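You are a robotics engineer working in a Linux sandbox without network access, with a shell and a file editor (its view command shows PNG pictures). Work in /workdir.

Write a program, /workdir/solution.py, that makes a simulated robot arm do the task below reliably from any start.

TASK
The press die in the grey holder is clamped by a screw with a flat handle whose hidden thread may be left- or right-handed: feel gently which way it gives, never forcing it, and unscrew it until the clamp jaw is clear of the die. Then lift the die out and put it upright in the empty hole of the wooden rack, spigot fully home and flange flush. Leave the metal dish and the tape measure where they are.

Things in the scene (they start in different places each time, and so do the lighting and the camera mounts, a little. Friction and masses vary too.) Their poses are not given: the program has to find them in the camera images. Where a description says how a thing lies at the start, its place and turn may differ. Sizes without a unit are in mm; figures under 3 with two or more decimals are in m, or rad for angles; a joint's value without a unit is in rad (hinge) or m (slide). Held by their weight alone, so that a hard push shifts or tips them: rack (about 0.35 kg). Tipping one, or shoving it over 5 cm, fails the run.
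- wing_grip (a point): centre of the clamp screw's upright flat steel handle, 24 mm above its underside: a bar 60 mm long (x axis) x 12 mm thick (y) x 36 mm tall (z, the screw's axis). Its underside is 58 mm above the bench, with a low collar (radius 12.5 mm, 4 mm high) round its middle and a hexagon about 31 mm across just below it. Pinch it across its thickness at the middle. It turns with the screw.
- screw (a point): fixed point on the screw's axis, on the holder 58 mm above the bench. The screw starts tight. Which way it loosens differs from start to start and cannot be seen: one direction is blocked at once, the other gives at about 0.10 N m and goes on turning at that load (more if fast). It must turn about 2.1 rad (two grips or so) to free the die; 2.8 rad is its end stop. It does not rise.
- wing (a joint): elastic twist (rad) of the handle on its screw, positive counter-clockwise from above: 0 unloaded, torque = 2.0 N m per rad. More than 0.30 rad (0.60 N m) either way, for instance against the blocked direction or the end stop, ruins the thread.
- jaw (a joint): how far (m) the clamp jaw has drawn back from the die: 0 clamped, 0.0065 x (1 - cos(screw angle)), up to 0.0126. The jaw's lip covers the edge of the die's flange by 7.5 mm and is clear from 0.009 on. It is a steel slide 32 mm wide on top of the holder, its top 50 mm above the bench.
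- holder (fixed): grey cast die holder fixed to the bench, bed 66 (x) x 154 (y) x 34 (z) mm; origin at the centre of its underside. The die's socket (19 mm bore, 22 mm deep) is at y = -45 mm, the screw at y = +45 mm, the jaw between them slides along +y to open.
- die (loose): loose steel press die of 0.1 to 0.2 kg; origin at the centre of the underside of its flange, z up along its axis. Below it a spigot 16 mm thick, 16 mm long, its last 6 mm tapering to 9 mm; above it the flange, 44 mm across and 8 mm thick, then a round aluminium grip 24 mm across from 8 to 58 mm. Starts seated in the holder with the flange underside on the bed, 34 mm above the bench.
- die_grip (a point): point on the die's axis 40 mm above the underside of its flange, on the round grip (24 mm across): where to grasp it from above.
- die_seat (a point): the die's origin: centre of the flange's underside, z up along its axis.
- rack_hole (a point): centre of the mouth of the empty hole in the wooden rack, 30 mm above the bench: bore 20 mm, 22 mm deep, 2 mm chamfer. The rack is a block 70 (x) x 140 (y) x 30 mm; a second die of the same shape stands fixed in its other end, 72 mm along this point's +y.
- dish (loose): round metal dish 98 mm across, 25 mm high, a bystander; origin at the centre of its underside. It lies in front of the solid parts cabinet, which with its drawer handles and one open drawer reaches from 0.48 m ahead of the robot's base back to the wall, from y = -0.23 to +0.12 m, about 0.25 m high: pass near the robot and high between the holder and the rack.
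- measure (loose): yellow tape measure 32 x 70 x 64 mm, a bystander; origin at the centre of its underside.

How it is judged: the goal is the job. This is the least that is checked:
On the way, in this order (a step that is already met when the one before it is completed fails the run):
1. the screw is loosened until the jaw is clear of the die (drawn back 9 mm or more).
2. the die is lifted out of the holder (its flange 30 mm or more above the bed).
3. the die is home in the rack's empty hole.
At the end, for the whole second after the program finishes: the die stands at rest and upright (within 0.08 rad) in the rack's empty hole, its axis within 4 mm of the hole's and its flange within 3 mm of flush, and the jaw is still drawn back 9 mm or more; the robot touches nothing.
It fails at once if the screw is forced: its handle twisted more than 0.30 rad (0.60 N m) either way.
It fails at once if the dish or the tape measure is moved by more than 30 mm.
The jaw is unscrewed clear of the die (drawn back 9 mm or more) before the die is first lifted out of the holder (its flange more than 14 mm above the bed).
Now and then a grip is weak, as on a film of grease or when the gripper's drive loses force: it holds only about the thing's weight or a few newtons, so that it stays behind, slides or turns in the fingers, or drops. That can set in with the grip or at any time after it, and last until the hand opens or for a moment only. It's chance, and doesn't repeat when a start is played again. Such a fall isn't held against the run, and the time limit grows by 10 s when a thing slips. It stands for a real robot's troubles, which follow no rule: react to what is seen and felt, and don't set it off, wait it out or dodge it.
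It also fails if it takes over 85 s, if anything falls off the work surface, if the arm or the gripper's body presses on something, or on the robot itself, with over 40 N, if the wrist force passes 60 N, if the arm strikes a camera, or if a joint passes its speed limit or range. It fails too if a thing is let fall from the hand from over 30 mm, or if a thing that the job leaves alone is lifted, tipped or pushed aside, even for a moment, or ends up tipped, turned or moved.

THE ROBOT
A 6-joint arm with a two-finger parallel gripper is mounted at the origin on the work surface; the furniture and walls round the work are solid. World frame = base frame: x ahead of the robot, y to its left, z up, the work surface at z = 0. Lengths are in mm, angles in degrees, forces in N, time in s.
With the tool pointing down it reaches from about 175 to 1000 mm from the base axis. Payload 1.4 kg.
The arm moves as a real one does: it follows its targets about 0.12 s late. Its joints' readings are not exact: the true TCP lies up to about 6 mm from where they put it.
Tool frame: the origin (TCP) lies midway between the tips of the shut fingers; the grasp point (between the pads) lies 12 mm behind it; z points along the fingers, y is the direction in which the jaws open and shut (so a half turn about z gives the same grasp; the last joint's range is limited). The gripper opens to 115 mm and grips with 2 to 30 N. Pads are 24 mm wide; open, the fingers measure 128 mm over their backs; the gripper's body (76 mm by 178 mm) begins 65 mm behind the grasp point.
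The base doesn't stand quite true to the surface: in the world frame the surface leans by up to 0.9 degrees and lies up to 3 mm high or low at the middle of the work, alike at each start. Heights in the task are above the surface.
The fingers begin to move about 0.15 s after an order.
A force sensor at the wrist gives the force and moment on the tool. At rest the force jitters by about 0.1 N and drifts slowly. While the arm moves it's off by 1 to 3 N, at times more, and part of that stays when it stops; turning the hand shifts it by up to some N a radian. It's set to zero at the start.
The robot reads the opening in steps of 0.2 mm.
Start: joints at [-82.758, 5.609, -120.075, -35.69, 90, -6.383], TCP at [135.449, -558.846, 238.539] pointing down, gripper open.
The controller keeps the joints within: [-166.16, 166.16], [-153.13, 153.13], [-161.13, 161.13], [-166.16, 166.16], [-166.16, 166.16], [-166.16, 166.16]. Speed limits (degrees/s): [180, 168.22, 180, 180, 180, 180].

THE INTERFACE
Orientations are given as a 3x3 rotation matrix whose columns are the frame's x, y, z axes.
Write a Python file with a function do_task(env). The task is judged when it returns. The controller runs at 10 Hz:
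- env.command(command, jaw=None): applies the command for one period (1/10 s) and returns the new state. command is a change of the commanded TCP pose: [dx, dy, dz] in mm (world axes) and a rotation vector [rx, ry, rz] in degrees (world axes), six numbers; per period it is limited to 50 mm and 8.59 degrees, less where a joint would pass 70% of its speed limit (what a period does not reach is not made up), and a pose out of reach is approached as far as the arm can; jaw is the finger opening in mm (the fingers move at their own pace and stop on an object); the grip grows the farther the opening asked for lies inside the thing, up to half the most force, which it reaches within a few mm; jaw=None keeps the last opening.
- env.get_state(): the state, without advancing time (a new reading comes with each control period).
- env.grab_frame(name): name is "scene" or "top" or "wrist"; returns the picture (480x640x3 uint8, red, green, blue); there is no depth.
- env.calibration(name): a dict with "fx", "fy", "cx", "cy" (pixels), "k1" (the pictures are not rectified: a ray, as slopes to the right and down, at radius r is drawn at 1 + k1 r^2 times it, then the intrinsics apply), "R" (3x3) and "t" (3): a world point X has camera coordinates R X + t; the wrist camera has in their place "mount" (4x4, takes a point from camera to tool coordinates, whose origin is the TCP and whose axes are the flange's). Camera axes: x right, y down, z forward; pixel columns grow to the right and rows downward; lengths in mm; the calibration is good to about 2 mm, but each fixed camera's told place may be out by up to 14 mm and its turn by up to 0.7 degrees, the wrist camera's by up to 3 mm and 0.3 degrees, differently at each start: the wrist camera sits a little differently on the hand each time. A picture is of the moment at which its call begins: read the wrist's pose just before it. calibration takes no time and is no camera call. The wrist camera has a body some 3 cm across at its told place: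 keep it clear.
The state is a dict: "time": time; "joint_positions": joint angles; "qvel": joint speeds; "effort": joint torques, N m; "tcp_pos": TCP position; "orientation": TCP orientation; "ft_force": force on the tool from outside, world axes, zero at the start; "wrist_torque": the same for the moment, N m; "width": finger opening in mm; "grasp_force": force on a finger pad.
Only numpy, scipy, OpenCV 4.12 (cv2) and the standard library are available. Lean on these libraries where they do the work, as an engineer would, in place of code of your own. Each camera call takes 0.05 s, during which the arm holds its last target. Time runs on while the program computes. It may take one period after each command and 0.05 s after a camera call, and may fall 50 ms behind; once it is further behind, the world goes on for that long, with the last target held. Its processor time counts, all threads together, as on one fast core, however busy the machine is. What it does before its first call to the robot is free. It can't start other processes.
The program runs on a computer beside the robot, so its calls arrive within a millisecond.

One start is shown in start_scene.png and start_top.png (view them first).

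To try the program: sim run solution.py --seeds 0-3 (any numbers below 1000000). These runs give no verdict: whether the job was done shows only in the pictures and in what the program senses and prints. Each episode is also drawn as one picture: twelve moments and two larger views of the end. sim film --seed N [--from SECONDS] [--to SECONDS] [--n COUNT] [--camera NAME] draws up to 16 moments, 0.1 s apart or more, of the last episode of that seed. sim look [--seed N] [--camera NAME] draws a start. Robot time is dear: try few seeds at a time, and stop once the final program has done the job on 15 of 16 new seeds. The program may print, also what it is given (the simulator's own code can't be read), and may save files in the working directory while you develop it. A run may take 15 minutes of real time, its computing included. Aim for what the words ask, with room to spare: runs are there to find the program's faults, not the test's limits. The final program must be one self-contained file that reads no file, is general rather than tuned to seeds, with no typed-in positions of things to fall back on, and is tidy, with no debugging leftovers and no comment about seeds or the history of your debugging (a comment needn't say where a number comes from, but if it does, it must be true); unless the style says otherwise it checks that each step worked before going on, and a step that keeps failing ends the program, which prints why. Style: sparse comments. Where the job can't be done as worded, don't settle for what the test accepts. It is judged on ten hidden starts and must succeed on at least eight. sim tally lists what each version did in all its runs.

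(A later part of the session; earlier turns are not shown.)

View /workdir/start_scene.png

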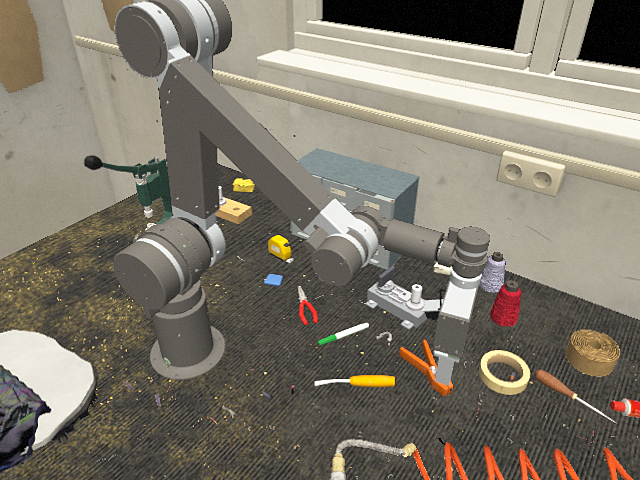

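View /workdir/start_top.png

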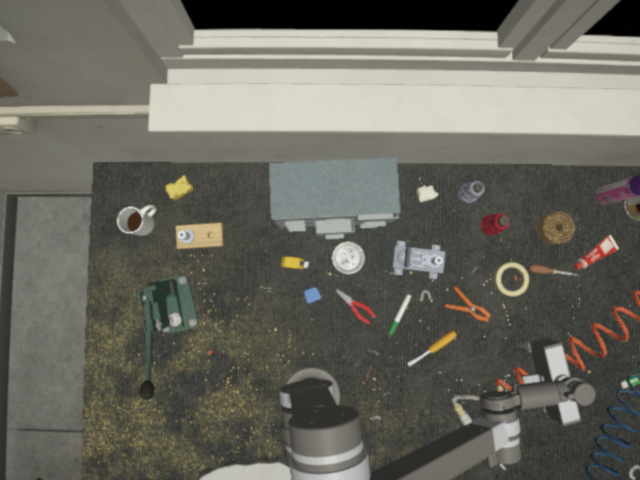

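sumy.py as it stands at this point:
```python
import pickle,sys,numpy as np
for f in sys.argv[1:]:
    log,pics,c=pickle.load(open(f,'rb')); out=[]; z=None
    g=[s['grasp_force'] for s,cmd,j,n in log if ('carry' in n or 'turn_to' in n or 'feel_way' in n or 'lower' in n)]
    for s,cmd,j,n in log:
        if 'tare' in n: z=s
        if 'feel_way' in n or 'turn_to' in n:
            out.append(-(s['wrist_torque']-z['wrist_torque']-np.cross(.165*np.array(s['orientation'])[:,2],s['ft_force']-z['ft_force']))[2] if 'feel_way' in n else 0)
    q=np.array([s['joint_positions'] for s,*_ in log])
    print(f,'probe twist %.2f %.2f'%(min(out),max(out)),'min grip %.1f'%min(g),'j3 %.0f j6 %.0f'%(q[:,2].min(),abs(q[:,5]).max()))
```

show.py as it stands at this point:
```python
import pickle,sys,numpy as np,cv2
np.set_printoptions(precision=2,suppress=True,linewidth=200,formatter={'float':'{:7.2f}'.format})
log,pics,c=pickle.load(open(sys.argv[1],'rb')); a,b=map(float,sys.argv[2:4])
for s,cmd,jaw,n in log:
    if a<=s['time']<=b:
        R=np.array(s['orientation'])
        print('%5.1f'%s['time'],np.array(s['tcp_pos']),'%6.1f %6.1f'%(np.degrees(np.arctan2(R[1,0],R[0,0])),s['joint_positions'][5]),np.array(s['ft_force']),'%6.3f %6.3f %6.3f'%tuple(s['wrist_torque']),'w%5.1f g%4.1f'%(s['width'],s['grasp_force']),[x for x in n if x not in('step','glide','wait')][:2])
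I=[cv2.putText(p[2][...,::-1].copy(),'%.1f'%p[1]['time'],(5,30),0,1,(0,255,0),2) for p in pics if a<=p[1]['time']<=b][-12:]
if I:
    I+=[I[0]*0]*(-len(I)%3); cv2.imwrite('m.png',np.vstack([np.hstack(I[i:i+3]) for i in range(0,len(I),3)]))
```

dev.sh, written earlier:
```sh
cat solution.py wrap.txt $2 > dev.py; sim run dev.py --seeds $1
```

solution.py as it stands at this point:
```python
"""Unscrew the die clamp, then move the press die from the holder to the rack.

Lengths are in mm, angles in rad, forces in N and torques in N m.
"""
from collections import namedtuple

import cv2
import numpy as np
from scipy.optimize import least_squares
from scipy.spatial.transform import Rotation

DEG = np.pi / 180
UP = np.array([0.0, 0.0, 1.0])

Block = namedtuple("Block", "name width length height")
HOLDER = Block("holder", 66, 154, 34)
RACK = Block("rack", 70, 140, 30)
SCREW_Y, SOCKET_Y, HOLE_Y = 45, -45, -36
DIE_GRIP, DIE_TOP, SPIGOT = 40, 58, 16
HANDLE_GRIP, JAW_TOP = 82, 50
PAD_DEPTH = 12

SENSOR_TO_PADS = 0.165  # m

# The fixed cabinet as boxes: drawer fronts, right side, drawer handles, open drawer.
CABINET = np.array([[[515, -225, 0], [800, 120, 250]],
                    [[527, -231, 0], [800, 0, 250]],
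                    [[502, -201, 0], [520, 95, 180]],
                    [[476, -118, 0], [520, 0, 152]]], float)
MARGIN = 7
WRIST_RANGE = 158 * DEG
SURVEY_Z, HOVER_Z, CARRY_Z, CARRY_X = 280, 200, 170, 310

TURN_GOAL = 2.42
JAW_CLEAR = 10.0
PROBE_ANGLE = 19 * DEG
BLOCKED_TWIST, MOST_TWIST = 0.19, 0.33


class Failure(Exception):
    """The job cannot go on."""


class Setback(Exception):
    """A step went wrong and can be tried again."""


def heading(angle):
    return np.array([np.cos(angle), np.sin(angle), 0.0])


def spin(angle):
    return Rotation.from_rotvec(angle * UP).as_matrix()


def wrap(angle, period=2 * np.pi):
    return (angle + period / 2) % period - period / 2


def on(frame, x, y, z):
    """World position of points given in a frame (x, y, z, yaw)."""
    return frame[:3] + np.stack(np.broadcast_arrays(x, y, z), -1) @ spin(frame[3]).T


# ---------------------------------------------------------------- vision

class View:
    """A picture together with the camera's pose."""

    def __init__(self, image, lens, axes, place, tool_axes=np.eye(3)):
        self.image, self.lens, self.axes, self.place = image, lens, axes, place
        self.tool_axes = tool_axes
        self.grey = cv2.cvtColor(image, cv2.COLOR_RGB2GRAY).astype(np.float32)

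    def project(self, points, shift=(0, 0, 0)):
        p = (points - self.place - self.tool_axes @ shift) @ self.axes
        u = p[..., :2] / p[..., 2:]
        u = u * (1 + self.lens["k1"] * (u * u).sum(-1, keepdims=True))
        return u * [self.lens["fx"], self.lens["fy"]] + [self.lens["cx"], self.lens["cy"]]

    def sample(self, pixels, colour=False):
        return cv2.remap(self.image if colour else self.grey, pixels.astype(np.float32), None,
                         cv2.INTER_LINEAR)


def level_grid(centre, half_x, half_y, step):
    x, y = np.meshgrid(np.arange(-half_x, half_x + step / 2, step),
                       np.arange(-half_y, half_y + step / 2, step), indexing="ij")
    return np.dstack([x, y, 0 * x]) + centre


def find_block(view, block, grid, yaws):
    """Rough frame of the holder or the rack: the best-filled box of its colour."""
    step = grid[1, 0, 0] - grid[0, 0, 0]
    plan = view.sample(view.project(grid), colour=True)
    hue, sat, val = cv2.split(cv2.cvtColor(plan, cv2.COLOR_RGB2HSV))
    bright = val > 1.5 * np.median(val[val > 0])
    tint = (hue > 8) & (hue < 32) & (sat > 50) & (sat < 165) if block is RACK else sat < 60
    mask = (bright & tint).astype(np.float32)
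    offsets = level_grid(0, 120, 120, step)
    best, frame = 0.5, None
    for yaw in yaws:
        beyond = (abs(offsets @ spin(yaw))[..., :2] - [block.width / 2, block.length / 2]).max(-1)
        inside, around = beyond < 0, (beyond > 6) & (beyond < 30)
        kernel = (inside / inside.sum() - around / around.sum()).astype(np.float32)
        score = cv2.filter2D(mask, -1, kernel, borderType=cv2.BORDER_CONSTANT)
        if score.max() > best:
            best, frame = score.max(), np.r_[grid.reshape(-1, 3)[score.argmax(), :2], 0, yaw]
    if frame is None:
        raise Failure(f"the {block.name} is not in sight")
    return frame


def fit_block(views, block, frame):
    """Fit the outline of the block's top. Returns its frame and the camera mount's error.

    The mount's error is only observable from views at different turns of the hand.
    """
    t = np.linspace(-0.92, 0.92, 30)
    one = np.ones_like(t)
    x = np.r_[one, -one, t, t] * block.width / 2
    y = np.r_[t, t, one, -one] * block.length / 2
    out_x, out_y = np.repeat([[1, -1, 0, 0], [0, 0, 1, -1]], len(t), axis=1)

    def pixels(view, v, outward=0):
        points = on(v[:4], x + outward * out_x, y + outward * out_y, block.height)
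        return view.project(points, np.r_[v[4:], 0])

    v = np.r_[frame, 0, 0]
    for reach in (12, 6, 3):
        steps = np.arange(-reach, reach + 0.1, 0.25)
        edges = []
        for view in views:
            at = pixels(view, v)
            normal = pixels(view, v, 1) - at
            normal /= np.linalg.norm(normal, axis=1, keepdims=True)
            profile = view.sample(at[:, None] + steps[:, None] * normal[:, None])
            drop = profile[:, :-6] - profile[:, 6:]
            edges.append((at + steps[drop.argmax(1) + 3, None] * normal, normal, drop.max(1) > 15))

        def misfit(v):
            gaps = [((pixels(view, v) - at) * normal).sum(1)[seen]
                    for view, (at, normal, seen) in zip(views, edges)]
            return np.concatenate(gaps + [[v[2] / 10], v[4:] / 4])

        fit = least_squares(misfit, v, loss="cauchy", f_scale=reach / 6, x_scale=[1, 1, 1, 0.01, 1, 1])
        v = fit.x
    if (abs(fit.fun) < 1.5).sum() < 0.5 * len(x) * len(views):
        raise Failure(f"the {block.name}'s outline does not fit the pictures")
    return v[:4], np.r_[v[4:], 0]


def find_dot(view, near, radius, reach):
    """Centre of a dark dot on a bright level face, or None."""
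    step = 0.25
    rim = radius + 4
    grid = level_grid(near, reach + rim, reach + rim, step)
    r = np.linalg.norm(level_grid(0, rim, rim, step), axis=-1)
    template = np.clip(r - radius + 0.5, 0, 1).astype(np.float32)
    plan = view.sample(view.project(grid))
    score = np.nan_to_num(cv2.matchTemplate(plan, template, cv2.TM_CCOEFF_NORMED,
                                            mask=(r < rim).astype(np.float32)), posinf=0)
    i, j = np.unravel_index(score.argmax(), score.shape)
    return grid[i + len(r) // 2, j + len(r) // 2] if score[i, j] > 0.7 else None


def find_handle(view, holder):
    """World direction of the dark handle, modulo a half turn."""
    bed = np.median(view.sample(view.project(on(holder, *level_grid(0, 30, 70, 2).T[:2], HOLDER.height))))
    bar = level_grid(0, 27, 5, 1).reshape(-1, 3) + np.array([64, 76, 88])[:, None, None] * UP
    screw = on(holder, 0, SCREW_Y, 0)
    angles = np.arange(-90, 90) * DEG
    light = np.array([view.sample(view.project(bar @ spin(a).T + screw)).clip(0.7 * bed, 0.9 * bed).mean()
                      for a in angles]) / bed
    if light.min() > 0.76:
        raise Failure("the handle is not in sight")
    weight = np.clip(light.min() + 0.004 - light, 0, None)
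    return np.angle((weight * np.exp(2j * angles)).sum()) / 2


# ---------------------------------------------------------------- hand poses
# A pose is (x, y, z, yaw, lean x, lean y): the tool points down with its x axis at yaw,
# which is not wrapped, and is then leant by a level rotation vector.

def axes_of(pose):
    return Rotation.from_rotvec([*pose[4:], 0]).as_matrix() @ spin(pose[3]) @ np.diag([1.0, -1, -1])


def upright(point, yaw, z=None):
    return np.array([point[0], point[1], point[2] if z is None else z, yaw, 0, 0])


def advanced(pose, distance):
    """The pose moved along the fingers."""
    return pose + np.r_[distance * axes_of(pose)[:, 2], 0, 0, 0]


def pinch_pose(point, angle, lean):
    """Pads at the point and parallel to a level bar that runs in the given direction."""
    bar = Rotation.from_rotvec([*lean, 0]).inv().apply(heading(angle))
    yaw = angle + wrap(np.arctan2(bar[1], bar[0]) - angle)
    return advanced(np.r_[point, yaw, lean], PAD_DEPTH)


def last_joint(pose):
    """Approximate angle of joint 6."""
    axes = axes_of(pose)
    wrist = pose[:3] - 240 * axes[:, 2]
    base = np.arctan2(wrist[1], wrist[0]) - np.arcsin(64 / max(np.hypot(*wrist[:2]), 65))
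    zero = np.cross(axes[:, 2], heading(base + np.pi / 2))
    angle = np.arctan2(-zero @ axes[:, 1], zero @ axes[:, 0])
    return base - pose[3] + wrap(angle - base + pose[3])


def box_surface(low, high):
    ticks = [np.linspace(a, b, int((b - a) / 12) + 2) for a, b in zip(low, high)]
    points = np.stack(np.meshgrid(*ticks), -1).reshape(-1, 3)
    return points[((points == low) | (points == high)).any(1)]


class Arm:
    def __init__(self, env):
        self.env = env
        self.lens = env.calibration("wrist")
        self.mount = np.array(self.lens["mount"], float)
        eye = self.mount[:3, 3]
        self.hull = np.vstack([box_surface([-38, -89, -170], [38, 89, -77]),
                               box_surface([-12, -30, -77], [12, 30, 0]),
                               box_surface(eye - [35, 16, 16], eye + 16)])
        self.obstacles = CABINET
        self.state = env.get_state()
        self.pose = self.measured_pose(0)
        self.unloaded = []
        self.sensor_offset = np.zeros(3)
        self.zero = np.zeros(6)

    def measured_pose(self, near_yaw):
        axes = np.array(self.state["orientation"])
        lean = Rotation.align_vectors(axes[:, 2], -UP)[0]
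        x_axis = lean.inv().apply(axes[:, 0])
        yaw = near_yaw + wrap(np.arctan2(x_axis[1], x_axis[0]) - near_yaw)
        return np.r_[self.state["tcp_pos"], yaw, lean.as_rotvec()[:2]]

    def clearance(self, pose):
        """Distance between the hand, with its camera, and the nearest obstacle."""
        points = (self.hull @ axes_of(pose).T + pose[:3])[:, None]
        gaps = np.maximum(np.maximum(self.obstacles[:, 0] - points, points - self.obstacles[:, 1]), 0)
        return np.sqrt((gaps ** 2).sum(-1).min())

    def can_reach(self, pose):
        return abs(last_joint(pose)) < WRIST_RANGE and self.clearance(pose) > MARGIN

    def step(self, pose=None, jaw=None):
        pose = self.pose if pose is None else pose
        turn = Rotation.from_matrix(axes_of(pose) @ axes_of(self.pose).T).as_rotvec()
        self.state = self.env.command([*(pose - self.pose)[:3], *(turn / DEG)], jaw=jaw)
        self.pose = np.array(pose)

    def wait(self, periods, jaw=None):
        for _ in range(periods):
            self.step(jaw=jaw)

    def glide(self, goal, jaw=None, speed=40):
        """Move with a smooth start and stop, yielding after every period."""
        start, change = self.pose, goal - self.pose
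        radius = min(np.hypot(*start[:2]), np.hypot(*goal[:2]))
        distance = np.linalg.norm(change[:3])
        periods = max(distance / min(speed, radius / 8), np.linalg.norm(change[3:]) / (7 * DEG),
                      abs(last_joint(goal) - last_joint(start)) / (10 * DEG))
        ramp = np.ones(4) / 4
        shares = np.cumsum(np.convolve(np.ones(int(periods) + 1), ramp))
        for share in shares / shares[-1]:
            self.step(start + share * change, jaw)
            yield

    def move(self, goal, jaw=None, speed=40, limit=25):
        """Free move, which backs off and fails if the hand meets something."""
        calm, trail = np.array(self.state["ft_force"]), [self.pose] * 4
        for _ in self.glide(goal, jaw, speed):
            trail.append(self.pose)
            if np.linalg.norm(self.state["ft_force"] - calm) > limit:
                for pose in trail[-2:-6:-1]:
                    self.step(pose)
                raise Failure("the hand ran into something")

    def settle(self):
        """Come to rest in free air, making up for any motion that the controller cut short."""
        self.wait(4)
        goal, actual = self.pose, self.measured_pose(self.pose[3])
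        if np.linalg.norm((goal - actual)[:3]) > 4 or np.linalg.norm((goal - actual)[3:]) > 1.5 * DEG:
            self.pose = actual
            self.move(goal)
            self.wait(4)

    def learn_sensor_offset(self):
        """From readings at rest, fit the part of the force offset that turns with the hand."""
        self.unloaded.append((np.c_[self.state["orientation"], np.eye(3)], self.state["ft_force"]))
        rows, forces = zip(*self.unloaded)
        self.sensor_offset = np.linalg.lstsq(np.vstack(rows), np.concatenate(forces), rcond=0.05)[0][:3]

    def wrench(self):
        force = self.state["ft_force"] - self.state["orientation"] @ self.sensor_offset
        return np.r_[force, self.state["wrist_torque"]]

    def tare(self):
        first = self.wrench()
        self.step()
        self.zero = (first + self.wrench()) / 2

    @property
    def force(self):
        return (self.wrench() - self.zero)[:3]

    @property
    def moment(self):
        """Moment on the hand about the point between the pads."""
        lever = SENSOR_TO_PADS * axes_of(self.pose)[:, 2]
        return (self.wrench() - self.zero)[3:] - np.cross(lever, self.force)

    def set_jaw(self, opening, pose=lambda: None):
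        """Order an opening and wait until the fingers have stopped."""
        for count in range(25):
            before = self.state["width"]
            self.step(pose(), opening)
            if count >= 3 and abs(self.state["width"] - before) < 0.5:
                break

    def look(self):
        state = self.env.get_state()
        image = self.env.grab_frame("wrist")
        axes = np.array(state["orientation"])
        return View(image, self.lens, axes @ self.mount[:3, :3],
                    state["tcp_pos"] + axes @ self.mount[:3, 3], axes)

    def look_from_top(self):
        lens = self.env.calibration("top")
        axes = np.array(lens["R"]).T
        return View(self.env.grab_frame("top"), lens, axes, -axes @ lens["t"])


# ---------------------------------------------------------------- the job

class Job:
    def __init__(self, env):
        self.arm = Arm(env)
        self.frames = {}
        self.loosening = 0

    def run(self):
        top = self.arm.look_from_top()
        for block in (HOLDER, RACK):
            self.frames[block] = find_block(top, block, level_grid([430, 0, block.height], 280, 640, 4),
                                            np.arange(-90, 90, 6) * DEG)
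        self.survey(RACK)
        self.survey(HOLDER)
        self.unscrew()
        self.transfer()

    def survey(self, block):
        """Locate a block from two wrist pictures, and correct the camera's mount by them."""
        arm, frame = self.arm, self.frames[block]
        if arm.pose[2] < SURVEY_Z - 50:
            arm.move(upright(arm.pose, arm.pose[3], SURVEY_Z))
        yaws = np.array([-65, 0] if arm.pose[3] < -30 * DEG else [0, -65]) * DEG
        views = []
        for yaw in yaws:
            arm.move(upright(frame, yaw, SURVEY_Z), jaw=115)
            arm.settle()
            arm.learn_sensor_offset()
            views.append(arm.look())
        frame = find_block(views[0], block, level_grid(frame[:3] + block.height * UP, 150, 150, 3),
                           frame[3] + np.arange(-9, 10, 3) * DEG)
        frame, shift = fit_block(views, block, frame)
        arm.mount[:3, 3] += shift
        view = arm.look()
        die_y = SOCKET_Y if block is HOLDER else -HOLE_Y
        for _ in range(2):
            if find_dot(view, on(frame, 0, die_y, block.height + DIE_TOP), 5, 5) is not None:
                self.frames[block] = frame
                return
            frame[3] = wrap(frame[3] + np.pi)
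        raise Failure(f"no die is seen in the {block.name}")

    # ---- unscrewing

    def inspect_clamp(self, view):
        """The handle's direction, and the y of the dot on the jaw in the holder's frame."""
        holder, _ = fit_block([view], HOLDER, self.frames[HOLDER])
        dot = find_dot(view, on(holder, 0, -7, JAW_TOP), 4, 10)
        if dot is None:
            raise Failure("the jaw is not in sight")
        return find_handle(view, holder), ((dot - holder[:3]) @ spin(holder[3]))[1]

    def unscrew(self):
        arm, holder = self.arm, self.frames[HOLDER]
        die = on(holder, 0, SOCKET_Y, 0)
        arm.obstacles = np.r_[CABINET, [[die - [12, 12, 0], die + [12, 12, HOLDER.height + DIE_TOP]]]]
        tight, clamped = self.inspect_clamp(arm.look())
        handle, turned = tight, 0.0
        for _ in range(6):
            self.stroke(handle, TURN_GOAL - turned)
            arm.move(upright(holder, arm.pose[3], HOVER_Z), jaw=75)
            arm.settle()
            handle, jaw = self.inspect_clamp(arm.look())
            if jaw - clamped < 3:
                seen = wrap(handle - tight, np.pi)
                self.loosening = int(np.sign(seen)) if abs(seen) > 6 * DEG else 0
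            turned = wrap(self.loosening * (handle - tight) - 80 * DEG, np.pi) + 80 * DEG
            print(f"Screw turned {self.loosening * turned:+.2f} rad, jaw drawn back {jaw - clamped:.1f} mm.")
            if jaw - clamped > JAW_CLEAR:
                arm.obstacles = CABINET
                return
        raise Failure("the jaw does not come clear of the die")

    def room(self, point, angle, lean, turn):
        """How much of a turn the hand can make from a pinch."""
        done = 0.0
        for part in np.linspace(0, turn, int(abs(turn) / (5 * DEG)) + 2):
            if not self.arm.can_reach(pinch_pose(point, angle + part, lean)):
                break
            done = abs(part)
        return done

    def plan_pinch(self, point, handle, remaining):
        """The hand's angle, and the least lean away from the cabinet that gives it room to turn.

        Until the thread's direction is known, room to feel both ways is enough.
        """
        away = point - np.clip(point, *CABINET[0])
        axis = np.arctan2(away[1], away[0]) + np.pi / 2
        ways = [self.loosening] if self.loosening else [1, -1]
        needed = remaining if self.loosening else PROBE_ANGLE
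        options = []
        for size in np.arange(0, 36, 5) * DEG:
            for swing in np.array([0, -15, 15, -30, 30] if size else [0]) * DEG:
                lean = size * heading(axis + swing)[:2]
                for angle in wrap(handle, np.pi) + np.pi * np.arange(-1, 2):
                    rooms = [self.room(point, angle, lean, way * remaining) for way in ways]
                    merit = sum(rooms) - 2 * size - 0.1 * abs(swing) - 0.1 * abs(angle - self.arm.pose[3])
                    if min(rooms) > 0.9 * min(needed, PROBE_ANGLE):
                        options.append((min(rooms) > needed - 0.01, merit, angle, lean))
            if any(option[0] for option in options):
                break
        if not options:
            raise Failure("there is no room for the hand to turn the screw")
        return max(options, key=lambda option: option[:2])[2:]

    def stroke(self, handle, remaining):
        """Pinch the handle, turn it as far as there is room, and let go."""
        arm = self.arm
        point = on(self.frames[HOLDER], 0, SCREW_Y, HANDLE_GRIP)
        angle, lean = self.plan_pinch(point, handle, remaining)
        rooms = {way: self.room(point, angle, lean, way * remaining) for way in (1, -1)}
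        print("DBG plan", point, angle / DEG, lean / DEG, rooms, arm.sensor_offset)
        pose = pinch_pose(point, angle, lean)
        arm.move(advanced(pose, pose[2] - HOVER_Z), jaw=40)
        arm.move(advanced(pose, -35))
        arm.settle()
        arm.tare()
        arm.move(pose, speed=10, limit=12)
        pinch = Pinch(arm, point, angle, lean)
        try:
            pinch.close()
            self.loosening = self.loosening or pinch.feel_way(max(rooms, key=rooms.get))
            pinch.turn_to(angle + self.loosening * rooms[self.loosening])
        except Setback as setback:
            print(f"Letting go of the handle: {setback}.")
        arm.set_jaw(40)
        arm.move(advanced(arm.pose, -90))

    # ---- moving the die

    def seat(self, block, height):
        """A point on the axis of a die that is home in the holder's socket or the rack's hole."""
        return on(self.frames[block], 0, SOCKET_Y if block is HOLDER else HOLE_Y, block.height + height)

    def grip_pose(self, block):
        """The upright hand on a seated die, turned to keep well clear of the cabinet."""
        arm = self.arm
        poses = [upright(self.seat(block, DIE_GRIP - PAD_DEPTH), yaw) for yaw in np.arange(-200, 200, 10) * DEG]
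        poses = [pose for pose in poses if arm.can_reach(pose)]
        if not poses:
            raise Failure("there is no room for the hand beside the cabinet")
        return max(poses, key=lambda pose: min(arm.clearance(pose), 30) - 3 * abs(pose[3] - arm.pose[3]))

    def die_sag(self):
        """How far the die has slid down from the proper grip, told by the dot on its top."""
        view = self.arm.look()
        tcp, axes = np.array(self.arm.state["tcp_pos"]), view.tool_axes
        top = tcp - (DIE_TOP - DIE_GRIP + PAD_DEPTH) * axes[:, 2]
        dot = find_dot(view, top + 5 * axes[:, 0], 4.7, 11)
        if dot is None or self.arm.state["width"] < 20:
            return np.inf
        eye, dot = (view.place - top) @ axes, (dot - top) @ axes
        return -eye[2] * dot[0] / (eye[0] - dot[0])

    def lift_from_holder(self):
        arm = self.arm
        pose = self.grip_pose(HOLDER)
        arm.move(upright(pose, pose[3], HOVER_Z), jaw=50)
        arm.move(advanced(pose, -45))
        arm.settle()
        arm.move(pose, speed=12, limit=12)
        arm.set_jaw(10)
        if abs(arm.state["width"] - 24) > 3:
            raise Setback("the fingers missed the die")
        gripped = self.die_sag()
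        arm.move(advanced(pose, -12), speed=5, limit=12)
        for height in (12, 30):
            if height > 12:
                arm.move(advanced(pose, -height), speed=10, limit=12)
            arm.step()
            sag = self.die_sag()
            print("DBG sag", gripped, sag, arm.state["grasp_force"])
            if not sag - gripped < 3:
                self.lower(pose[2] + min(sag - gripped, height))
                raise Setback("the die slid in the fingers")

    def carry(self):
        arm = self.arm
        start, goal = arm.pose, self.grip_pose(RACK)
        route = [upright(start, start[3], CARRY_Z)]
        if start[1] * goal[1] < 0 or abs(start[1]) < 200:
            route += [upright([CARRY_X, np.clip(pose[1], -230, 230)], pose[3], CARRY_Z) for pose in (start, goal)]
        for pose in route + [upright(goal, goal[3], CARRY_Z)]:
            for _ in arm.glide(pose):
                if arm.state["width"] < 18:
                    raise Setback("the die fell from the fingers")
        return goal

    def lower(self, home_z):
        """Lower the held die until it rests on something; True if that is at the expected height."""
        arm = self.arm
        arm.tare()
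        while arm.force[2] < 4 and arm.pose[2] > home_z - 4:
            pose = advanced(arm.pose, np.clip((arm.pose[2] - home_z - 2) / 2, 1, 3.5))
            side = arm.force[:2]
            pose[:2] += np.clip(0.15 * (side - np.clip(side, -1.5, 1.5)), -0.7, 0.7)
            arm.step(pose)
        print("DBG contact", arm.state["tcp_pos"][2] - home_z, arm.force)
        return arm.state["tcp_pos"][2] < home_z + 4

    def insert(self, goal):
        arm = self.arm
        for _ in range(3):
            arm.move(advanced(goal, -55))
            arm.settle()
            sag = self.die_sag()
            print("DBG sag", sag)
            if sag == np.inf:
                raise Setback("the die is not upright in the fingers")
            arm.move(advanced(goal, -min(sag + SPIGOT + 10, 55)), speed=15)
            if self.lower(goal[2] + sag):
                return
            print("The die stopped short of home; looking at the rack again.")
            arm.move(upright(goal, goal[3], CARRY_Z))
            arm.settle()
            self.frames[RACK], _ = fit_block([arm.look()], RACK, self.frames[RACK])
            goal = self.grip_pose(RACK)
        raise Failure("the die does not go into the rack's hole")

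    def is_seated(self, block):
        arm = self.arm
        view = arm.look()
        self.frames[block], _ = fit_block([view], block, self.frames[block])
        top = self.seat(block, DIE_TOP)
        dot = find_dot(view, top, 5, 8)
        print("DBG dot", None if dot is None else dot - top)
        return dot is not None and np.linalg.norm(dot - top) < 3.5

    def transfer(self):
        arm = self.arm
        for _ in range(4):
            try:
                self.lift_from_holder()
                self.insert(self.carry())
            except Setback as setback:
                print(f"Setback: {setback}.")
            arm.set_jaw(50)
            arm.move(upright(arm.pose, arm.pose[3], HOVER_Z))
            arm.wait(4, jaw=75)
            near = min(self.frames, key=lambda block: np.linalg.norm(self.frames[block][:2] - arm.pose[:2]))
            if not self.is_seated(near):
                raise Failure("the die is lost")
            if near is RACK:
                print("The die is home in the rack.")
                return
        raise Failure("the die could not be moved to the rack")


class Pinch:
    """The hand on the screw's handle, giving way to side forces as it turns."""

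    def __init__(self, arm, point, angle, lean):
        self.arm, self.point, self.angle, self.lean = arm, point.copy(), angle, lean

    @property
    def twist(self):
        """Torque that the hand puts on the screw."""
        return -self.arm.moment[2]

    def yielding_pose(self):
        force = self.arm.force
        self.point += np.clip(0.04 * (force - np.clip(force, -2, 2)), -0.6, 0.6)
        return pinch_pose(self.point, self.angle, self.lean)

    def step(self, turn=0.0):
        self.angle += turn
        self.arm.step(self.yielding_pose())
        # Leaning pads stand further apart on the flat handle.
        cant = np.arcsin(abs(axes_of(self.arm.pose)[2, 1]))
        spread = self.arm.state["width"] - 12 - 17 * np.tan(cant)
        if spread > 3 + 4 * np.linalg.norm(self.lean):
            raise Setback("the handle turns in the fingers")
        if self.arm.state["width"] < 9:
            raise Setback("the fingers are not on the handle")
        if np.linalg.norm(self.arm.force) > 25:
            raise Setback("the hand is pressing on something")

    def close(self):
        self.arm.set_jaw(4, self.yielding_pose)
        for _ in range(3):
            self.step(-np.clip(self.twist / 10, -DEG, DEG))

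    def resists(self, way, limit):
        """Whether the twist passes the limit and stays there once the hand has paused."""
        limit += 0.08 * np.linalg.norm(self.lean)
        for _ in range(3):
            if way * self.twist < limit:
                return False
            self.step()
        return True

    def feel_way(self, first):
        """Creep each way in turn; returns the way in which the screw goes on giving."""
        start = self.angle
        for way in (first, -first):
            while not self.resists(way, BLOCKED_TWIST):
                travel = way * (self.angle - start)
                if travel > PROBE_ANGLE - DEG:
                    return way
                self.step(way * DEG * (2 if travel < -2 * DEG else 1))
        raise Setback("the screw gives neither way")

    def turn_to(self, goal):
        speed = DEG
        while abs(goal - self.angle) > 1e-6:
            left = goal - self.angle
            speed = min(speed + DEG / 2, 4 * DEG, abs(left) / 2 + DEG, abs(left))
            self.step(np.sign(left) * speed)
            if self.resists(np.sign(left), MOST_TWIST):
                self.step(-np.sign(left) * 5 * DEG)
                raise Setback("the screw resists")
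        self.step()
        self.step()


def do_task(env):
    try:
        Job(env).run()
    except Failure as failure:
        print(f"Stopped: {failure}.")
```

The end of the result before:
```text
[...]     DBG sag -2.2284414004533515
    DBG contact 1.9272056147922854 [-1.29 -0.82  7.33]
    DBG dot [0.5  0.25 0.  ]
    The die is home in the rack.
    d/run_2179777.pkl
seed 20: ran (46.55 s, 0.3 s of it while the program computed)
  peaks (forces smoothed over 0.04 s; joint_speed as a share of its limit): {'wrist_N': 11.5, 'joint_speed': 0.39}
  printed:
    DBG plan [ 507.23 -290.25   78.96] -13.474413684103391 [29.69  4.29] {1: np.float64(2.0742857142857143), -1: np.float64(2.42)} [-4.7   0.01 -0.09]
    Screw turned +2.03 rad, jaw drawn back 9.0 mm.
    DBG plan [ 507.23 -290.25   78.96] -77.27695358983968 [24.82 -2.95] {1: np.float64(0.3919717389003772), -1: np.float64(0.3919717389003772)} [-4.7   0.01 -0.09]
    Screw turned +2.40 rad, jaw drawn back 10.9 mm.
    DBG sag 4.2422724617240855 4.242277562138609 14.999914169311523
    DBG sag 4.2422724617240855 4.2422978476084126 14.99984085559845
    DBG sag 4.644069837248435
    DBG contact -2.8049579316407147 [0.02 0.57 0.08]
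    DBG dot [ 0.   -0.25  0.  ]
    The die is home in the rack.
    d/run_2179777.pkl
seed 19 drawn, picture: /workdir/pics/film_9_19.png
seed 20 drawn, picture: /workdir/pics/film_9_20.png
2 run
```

```bash
cd /workdir; python3 - <<'E'
s=open('solution.py').read()
def rep(a,b):
    global s
    assert s.count(a)==1,a
    s=s.replace(a,b)
rep("gripped = self.die_sag()","gripped = self.gripped = self.die_sag()")
rep('''            sag = self.die_sag()
            print("DBG sag", sag)''','''            sag = self.die_sag() - self.gripped
            print("DBG sag", sag)''')
open('solution.py','w').write(s)
w=open('wrap.txt').read().replace("(time.time()*10%1e7)","int.from_bytes(__import__('os').urandom(2),'big')")
open('wrap.txt','w').write(w)
E
python3 sumy.py d/run_2179777.pkl; sh dev.sh 2-7 | tee out.txt; python3 sumy.py $(grep -o 'd/run.*pkl' out.txt)
```

```text
d/run_2179777.pkl probe twist -0.30 0.12 min grip 13.5 j3 -158 j6 155
seed 2: ran (43.21 s, 0.16 s of it while the program computed)
  peaks (forces smoothed over 0.04 s; joint_speed as a share of its limit): {'wrist_N': 8.26, 'joint_speed': 0.4}
  printed:
    DBG plan [502.04 379.14  81.2 ] -3.612839493479505 [-0. -0.] {1: np.float64(2.42), -1: np.float64(2.0742857142857143)} [ 1.39 -0.8   0.01]
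    Screw turned -1.99 rad, jaw drawn back 9.5 mm.
    DBG plan [502.04 379.14  81.2 ] 62.567863039299745 [-0. -0.] {1: np.float64(0.433478506890155), -1: np.float64(0.433478506890155)} [ 1.39 -0.8   0.01]
    Screw turned -2.38 rad, jaw drawn back 10.8 mm.
    DBG sag 2.557316001271253 2.5576172053797532 14.99543309211731
    DBG sag 2.557316001271253 2.8465445304739583 14.995524287223816
    DBG sag 0.29035164574572203
    DBG contact -0.6832902061321704 [-0.22 -0.98  4.18]
    DBG dot [ 0.75 -0.5   0.  ]
    The die is home in the rack.
    d/run_12410.pkl
seed 3: ran (44.91 s, 0.16 s of it while the program computed)
  peaks (forces smoothed over 0.04 s; joint_speed as a share of its limit): {'wrist_N': 9.96, 'joint_speed': 0.4}
  printed:
    DBG plan [ 475.   -360.48   79.2 ] 11.887577177686175 [ 0. -0.] {1: np.float64(1.7285714285714284), -1: np.float64(2.42)} [-0.56 -1.19  0.3 ]
    Screw turned +1.69 rad, jaw drawn back 6.9 mm.
    DBG plan [ 475.   -360.48   79.2 ] -71.10127515507921 [ 0. -0.] {1: np.float64(0.7268360620683396), -1: np.float64(0.7268360620683396)} [-0.56 -1.19  0.3 ]
    Screw turned +2.36 rad, jaw drawn back 11.0 mm.
    DBG sag 4.732963194687579 4.732904472463241 14.99805673956871
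    DBG sag 4.732963194687579 4.7329233847172105 14.998173415660858
    DBG sag -4.898546687748251e-05
    DBG contact -0.2536004345115046 [-0.82 -0.64  7.4 ]
    DBG dot [ 2.25 -1.    0.  ]
    The die is home in the rack.
    d/run_10893.pkl
seed 4: ran (35.67 s, 0.17 s of it while the program computed)
  peaks (forces smoothed over 0.04 s; joint_speed as a share of its limit): {'wrist_N': 8.97, 'joint_speed': 0.39}
  printed:
    DBG plan [595.69 314.57  78.4 ] -11.393967390942537 [-0.  0.] {1: np.float64(2.42), -1: np.float64(2.1607142857142856)} [1.2  3.05 0.09]
    Screw turned -2.07 rad, jaw drawn back 10.2 mm.
    DBG sag 0.831482017511253 0.8314624808421288 14.99563381075859
    DBG sag 0.831482017511253 0.8314632211101962 14.995687007904053
    DBG sag 2.6757625380402494e-05
    DBG contact -0.5061265532724519 [-1.38  1.06  5.14]
    DBG dot [ 0.   -0.75  0.  ]
    The die is home in the rack.
    d/run_60609.pkl
seed 5: ran (34.77 s, 0.17 s of it while the program computed)
  peaks (forces smoothed over 0.04 s; joint_speed as a share of its limit): {'wrist_N': 11.19, 'joint_speed': 0.41}
  printed:
    DBG plan [ 469.28 -333.22   76.14] -23.153713172625647 [ 0. -0.] {1: np.float64(2.42), -1: np.float64(2.42)} [-2.07  0.27 -0.02]
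    Screw turned +2.38 rad, jaw drawn back 11.0 mm.
    DBG sag -0.39517121761797125 -0.39516053610630997 14.993058890104294
    DBG sag -0.39517121761797125 -0.3951102321521061 14.992949813604355
    DBG sag 4.50881362820385
    DBG contact -1.122865148040546 [-1.21 -1.34  8.55]
    DBG dot [1.25 0.   0.  ]
    The die is home in the rack.
    d/run_45787.pkl
seed 6: ran (43.13 s, 0.18 s of it while the program computed)
  peaks (forces smoothed over 0.04 s; joint_speed as a share of its limit): {'wrist_N': 13.18, 'joint_speed': 0.4}
  printed:
    DBG plan [481.6  412.3   83.84] -6.157763427776406 [-0. -0.] {1: np.float64(2.42), -1: np.float64(1.9878571428571428)} [-2.81 -2.04 -0.01]
    Screw turned -1.91 rad, jaw drawn back 9.1 mm.
    DBG plan [481.6  412.3   83.84] 64.21458201546551 [-0. -0.] {1: np.float64(0.5066364767456071), -1: np.float64(0.5066364767456071)} [-2.81 -2.04 -0.01]
    Screw turned -2.38 rad, jaw drawn back 10.8 mm.
    DBG sag 3.089732590095419 3.0897456303016013 14.996254742145538
    DBG sag 3.089732590095419 3.089780231245015 14.996135383844376
    DBG sag 1.0531633821031505e-05
    DBG contact -0.7930380973401583 [-1.61  1.7  12.2 ]
    DBG dot [ 1.75 -1.    0.  ]
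    The die is home in the rack.
    d/run_24827.pkl
seed 7: ran (33.88 s, 0.28 s of it while the program computed)
  peaks (forces smoothed over 0.04 s; joint_speed as a share of its limit): {'wrist_N': 10.17, 'joint_speed': 0.4}
  printed:
    DBG plan [ 449.83 -263.     79.1 ] -30.62072482858036 [ 12.59 -21.6 ] {1: np.float64(2.42), -1: np.float64(2.42)} [-0.59 -2.38 -0.02]
    Screw turned +2.41 rad, jaw drawn back 10.9 mm.
    DBG sag 2.0730017585243536 2.228038774011132 14.997040182352066
    DBG sag 2.0730017585243536 2.2281647274921568 14.996601641178131
    DBG sag 0.1551251102114577
    DBG contact -0.6292863807344347 [-1.33 -0.15  4.32]
    DBG dot [ 1.   -0.25  0.  ]
    The die is home in the rack.
    d/run_57022.pkl
seed 2 drawn, picture: /workdir/pics/film_15_2.png
seed 3 drawn, picture: /workdir/pics/film_15_3.png
seed 4 drawn, picture: /workdir/pics/film_15_4.png
seed 5 drawn, picture: /workdir/pics/film_15_5.png
seed 6 drawn, picture: /workdir/pics/film_15_6.png
seed 7 drawn, picture: /workdir/pics/film_15_7.png
6 run
d/run_12410.pkl probe twist -0.10 0.24 min grip 14.9 j3 -157 j6 154
d/run_10893.pkl probe twist -0.22 0.12 min grip 15.0 j3 -157 j6 157
d/run_60609.pkl probe twist -0.11 0.23 min grip 15.0 j3 -157 j6 158
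d/run_45787.pkl probe twist 0.00 0.12 min grip 12.0 j3 -157 j6 161
d/run_24827.pkl probe twist -0.14 0.24 min grip 14.9 j3 -157 j6 155
d/run_57022.pkl probe twist 0.00 0.15 min grip 13.2 j3 -157 j6 159
```

```bash
cd /workdir; python3 show.py d/run_45787.pkl 23 34 | cut -c1-140 | awk 'NR%1==0' | head -85
```

View /workdir/m.png

```text
 23.0 [ 434.97 -416.14   58.80]  100.0 -149.8 [   1.91   -4.63   -0.65] -0.275 -0.088  0.185 w 50.0 g 0.0 ['move', 'lift_from_holder']
 23.1 [ 435.11 -416.31   56.36]  100.0 -149.8 [   1.49   -4.91   -0.24] -0.276 -0.092  0.179 w 50.0 g 0.0 ['set_jaw', 'lift_from_holder']
 23.2 [ 435.32 -416.59   56.37]  100.0 -149.8 [   1.38   -4.97    0.20] -0.298 -0.101  0.188 w 46.6 g 0.0 ['set_jaw', 'lift_from_holder']
 23.3 [ 435.39 -416.65   56.44]  100.0 -149.8 [   1.41   -4.73    0.06] -0.275 -0.086  0.178 w 32.8 g 0.0 ['set_jaw', 'lift_from_holder']
 23.4 [ 435.44 -416.69   56.49]  100.0 -149.8 [   1.41   -4.89    0.64] -0.290 -0.038  0.174 w 23.5 g15.0 ['set_jaw', 'lift_from_holder']
 23.5 [ 435.44 -416.69   56.49]  100.0 -149.8 [   1.33   -4.81    0.61] -0.286 -0.028  0.183 w 23.5 g15.0 ['set_jaw', 'lift_from_holder']
 23.7 [ 435.43 -416.67   56.53]  100.0 -149.8 [   1.24   -4.91   -1.20] -0.287 -0.072  0.186 w 23.5 g15.0 ['move', 'lift_from_holder']
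 23.8 [ 435.37 -416.59   57.16]  100.0 -149.8 [   1.29   -5.00   -1.38] -0.298 -0.087  0.200 w 23.5 g15.0 ['move', 'lift_from_holder']
 23.9 [ 435.34 -416.59   59.03]  100.0 -149.8 [   1.14   -4.80   -1.34] -0.297 -0.084  0.185 w 23.5 g15.0 ['move', 'lift_from_holder']
 24.0 [ 435.45 -416.71   62.10]  100.0 -149.8 [   0.82   -5.04   -1.05] -0.284 -0.087  0.180 w 23.5 g15.0 ['move', 'lift_from_holder']
 24.1 [ 435.59 -416.88   65.40]  100.0 -149.8 [   1.47   -5.14   -1.16] -0.303 -0.083  0.193 w 23.5 g15.0 ['move', 'lift_from_holder']
 24.2 [ 435.65 -416.94   67.75]  100.0 -149.8 [   1.11   -5.36   -0.84] -0.302 -0.069  0.182 w 23.5 g15.0 ['move', 'lift_from_holder']
 24.3 [ 435.62 -416.90   68.73]  100.0 -149.8 [   1.38   -5.14   -0.98] -0.296 -0.080  0.187 w 23.5 g15.0 ['lift_from_holder', 'transfer']
 24.4 [ 435.44 -416.74   68.72]  100.0 -149.8 [   1.59   -5.08   -1.32] -0.292 -0.087  0.188 w 23.5 g15.0 ['move', 'lift_from_holder']
 24.5 [ 435.20 -416.44   69.99]  100.0 -149.8 [   1.26   -5.33   -2.06] -0.272 -0.080  0.169 w 23.5 g15.0 ['move', 'lift_from_holder']
 24.6 [ 435.23 -416.48   74.07]  100.0 -149.8 [   1.62   -5.18   -1.77] -0.273 -0.078  0.182 w 23.5 g15.0 ['move', 'lift_from_holder']
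 24.7 [ 435.57 -416.89   79.51]  100.0 -149.8 [   1.79   -4.43   -1.41] -0.274 -0.091  0.175 w 23.5 g15.0 ['move', 'lift_from_holder']
 24.8 [ 435.80 -417.14   84.33]  100.0 -149.8 [   2.01   -5.18   -0.99] -0.282 -0.111  0.185 w 23.5 g15.0 ['move', 'lift_from_holder']
 24.9 [ 435.90 -417.26   87.08]  100.0 -149.8 [   1.68   -4.81   -1.15] -0.264 -0.117  0.181 w 23.5 g15.0 ['lift_from_holder', 'transfer']
 25.1 [ 435.37 -416.62   87.20]  100.0 -149.8 [   1.91   -4.50   -1.97] -0.275 -0.125  0.198 w 23.5 g15.0 ['carry', 'transfer']
 25.2 [ 434.57 -415.70   91.26]  100.0 -149.8 [   2.13   -6.01   -2.47] -0.269 -0.108  0.200 w 23.5 g15.0 ['carry', 'transfer']
 25.3 [ 434.60 -415.73  104.31]  100.0 -149.8 [   2.26   -4.91   -1.73] -0.289 -0.071  0.179 w 23.5 g15.0 ['carry', 'transfer']
 25.4 [ 435.09 -416.33  124.55]  100.0 -149.8 [   1.49   -4.40   -0.71] -0.259 -0.089  0.172 w 23.5 g15.0 ['carry', 'transfer']
 25.5 [ 435.85 -417.21  146.64]  100.0 -149.8 [   2.91   -5.10   -1.05] -0.262 -0.109  0.179 w 23.5 g15.0 ['carry', 'transfer']
 25.6 [ 436.45 -417.89  163.63]  100.0 -149.8 [   2.36   -3.89   -0.43] -0.264 -0.087  0.176 w 23.5 g15.0 ['carry', 'transfer']
 25.7 [ 435.93 -417.30  171.80]  100.0 -149.8 [   2.85   -5.08   -0.24] -0.314 -0.123  0.179 w 23.5 g15.0 ['carry', 'transfer']
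 25.8 [ 430.93 -410.55  171.47]  100.0 -149.7 [   2.09   -5.54   -0.18] -0.356 -0.140  0.187 w 23.5 g15.0 ['carry', 'transfer']
 25.9 [ 419.96 -394.65  168.34]   99.9 -149.5 [   3.09   -5.13   -1.08] -0.338 -0.126  0.193 w 23.5 g15.0 ['carry', 'transfer']
 26.0 [ 404.73 -372.02  167.67]   99.9 -149.2 [   1.53   -6.57   -0.86] -0.341 -0.145  0.187 w 23.5 g15.0 ['carry', 'transfer']
 26.1 [ 385.19 -342.86  168.03]   99.9 -148.7 [   0.23   -5.66    0.15] -0.293 -0.117  0.180 w 23.8 g12.0 ['carry', 'transfer']
 26.2 [ 363.95 -311.28  168.37]   99.9 -148.2 [  -0.38   -4.47    0.71] -0.293 -0.093  0.192 w 23.5 g15.0 ['carry', 'transfer']
 26.3 [ 343.74 -281.17  168.97]  100.0 -147.5 [   1.02   -3.51   -0.72] -0.251 -0.065  0.190 w 23.5 g15.0 ['carry', 'transfer']
 26.4 [ 327.21 -256.66  169.37]  100.0 -147.0 [   1.46   -3.50   -1.71] -0.212 -0.058  0.190 w 23.5 g15.0 ['carry', 'transfer']
 26.5 [ 316.21 -240.22  169.94]  100.0 -146.5 [   1.75   -4.25   -3.17] -0.210 -0.061  0.184 w 23.5 g15.0 ['carry', 'transfer']
 26.6 [ 310.63 -230.36  170.33]  100.0 -146.0 [   1.86   -4.43   -1.42] -0.292 -0.057  0.193 w 23.5 g15.0 ['carry', 'transfer']
 26.7 [ 309.98 -220.47  170.34]   99.8 -145.0 [   1.93   -4.75    0.17] -0.360 -0.088  0.191 w 23.5 g15.0 ['carry', 'transfer']
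 26.8 [ 310.43 -202.77  169.69]   99.8 -142.9 [   2.24   -5.69   -1.68] -0.364 -0.109  0.192 w 23.5 g15.0 ['carry', 'transfer']
 26.9 [ 310.37 -175.04  169.08]   99.7 -139.5 [   2.62   -4.70   -1.80] -0.359 -0.086  0.183 w 23.5 g15.0 ['carry', 'transfer']
 27.0 [ 310.30 -139.28  169.16]   99.7 -134.8 [   1.17   -4.90   -1.09] -0.299 -0.095  0.180 w 23.5 g15.0 ['carry', 'transfer']
 27.1 [ 310.44 -101.28  169.81]   99.8 -129.2 [   3.89   -6.42   -2.60] -0.286 -0.103  0.194 w 23.5 g15.0 ['carry', 'transfer']
 27.2 [ 310.83  -63.16  170.48]   99.9 -123.0 [   1.93   -4.82    0.64] -0.275 -0.083  0.180 w 23.5 g15.0 ['carry', 'transfer']
 27.3 [ 311.14  -25.00  170.87]   99.9 -116.3 [   1.23   -3.94   -1.99] -0.281 -0.073  0.173 w 23.5 g15.0 ['carry', 'transfer']
 27.4 [ 311.07   13.28  170.94]   99.9 -109.4 [   1.34   -4.47   -1.87] -0.291 -0.099  0.191 w 23.5 g15.0 ['carry', 'transfer']
 27.5 [ 310.34   51.55  170.61]  100.0 -102.3 [   3.67   -4.06   -1.58] -0.301 -0.086  0.189 w 23.5 g15.0 ['carry', 'transfer']
 27.6 [ 310.23   89.71  170.70]  100.0  -95.3 [   2.38   -5.27    0.82] -0.295 -0.083  0.188 w 23.5 g15.0 ['carry', 'transfer']
 27.7 [ 310.12  127.89  170.64]  100.1  -88.7 [   1.43   -6.31    0.89] -0.302 -0.084  0.188 w 23.5 g15.0 ['carry', 'transfer']
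 27.8 [ 309.84  164.76  170.23]  100.2  -82.7 [   1.87   -4.55    0.02] -0.248 -0.108  0.195 w 23.5 g15.0 ['carry', 'transfer']
 27.9 [ 309.43  194.85  169.46]  100.3  -78.2 [   1.22   -3.67   -1.92] -0.230 -0.081  0.191 w 23.5 g15.0 ['carry', 'transfer']
 28.0 [ 309.06  215.61  168.85]  100.3  -75.2 [   2.82   -3.00    0.11] -0.229 -0.092  0.197 w 23.5 g15.0 ['carry', 'transfer']
 28.1 [ 309.58  227.36  168.78]  100.3  -73.6 [  -0.40   -4.38   -0.21] -0.238 -0.047  0.185 w 23.5 g15.0 ['carry', 'transfer']
 28.2 [ 314.82  234.60  169.86]  100.1  -72.8 [   0.34   -4.89   -1.14] -0.309 -0.034  0.167 w 23.5 g15.0 ['carry', 'transfer']
 28.3 [ 325.92  244.67  171.03]   99.9  -72.1 [   0.74   -3.82   -1.28] -0.313 -0.053  0.181 w 23.5 g15.0 ['carry', 'transfer']
 28.4 [ 342.81  260.01  171.47]   99.9  -71.3 [   0.68   -5.87   -1.41] -0.319 -0.005  0.169 w 23.5 g15.0 ['carry', 'transfer']
 28.5 [ 364.82  280.23  171.30]   99.9  -70.4 [   0.68   -4.91   -1.91] -0.296 -0.055  0.168 w 23.5 g15.0 ['carry', 'transfer']
 28.6 [ 388.13  301.63  170.80]   99.9  -69.6 [   0.50   -3.43   -0.88] -0.245 -0.087  0.161 w 23.5 g15.0 ['carry', 'transfer']
 28.7 [ 407.00  319.13  170.07]   99.9  -69.0 [   0.78   -4.67   -1.92] -0.243 -0.120  0.176 w 23.5 g15.0 ['carry', 'transfer']
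 28.8 [ 419.49  330.94  169.58]   99.9  -68.6 [  -0.54   -4.85   -1.39] -0.254 -0.126  0.183 w 23.5 g15.0 ['carry', 'transfer']
 28.9 [ 426.12  337.32  169.06]   99.9  -68.4 [   1.92   -4.81   -0.66] -0.270 -0.119  0.188 w 23.5 g15.0 ['move', 'insert']
 29.0 [ 427.81  339.16  164.51]  100.0  -68.3 [   1.16   -5.28   -0.18] -0.280 -0.083  0.177 w 23.5 g15.0 ['move', 'insert']
 29.1 [ 427.51  339.19  152.75]  100.0  -68.3 [   1.81   -5.91   -2.96] -0.308 -0.106  0.204 w 23.5 g15.0 ['move', 'insert']
 29.2 [ 426.73  338.72  137.33]  100.0  -68.3 [  -0.05   -5.67   -0.87] -0.316 -0.073  0.190 w 23.5 g15.0 ['move', 'insert']
 29.3 [ 426.17  338.38  122.75]  100.0  -68.3 [   1.45   -4.14   -1.86] -0.278 -0.078  0.171 w 23.5 g15.0 ['move', 'insert']
 29.4 [ 425.54  338.00  113.23]  100.0  -68.3 [   0.35   -5.29   -1.60] -0.297 -0.052  0.178 w 23.5 g15.0 ['settle', 'insert']
 29.5 [ 425.97  338.34  111.68]  100.0  -68.3 [   1.28   -5.10   -1.44] -0.299 -0.082  0.196 w 23.5 g15.0 ['settle', 'insert']
 29.6 [ 426.59  338.93  112.74]  100.0  -68.3 [   1.38   -5.09   -0.81] -0.305 -0.067  0.180 w 23.5 g15.0 ['settle', 'insert']
 29.7 [ 427.04  339.33  113.46]  100.0  -68.3 [   1.12   -4.93   -1.05] -0.296 -0.068  0.170 w 23.5 g15.0 ['settle', 'insert']
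 29.8 [ 427.39  339.62  113.69]  100.0  -68.3 [   0.91   -5.09   -0.87] -0.305 -0.050  0.185 w 23.5 g15.0 ['move', 'insert']
 29.9 [ 428.10  340.09  112.05]  100.0  -68.3 [   0.78   -5.45   -0.22] -0.315 -0.058  0.182 w 23.5 g15.0 ['move', 'insert']
 30.0 [ 428.27  340.21  106.36]  100.0  -68.3 [   1.69   -5.05   -0.28] -0.301 -0.084  0.185 w 23.5 g15.0 ['move', 'insert']
 30.1 [ 427.39  339.65   98.53]  100.0  -68.3 [   1.64   -3.99   -1.15] -0.283 -0.093  0.177 w 23.5 g15.0 ['move', 'insert']
 30.2 [ 426.71  339.23   91.69]  100.0  -68.3 [   1.21   -4.39   -0.93] -0.301 -0.087  0.184 w 23.5 g15.0 ['move', 'insert']
 30.3 [ 426.45  339.07   87.86]  100.0  -68.3 [   1.30   -4.84   -1.19] -0.266 -0.086  0.173 w 23.5 g15.0 ['tare', 'lower']
 30.4 [ 426.90  339.36   87.48]  100.0  -68.3 [   1.57   -4.63   -0.79] -0.286 -0.095  0.190 w 23.5 g15.0 ['lower', 'insert']
 30.5 [ 427.68  339.84   86.43]  100.0  -68.3 [   1.57   -4.41   -0.69] -0.269 -0.101  0.180 w 23.5 g15.0 ['lower', 'insert']
 30.6 [ 427.48  339.74   82.70]  100.0  -68.3 [   1.92   -4.56   -0.28] -0.295 -0.084  0.181 w 23.5 g15.0 ['lower', 'insert']
 30.7 [ 427.06  339.47   78.36]  100.0  -68.3 [   2.17   -4.29   -0.74] -0.271 -0.088  0.179 w 23.5 g15.0 ['lower', 'insert']
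 30.8 [ 426.93  339.39   74.56]  100.0  -68.3 [   1.79   -4.87   -0.43] -0.297 -0.081  0.184 w 23.5 g15.0 ['lower', 'insert']
 30.9 [ 427.02  339.43   71.19]  100.0  -68.3 [   1.58   -5.02   -1.16] -0.292 -0.112  0.193 w 23.5 g15.0 ['lower', 'insert']
 31.0 [ 426.97  339.42   68.05]  100.0  -68.3 [   2.03   -5.01   -0.87] -0.274 -0.106  0.185 w 23.5 g15.0 ['lower', 'insert']
 31.1 [ 426.86  339.34   65.95]  100.0  -68.3 [   1.30   -4.94   -0.79] -0.289 -0.080  0.191 w 23.5 g15.0 ['lower', 'insert']
 31.2 [ 426.98  339.43   65.05]  100.0  -68.3 [   1.36   -5.14   -1.01] -0.297 -0.068  0.174 w 23.5 g15.0 ['lower', 'insert']
 31.3 [ 427.13  339.50   64.38]  100.0  -68.3 [   1.66   -5.04   -0.63] -0.302 -0.060  0.172 w 23.5 g15.0 ['lower', 'insert']
 31.4 [ 427.14  339.52   63.43]  100.0  -68.3 [   1.56   -4.50   -1.05] -0.276 -0.078  0.177 w 23.5 g15.0 ['lower', 'insert']
 31.5 [ 427.08  339.47   62.29]  100.0  -68.3 [   1.52   -5.10   -0.77] -0.299 -0.080  0.183 w 23.5 g15.0 ['lower', 'insert']
 31.6 [ 427.04  339.46   61.18]  100.0  -68.3 [   1.29   -5.35   -1.20] -0.301 -0.068  0.177 w 23.5 g15.0 ['lower', 'insert']
```

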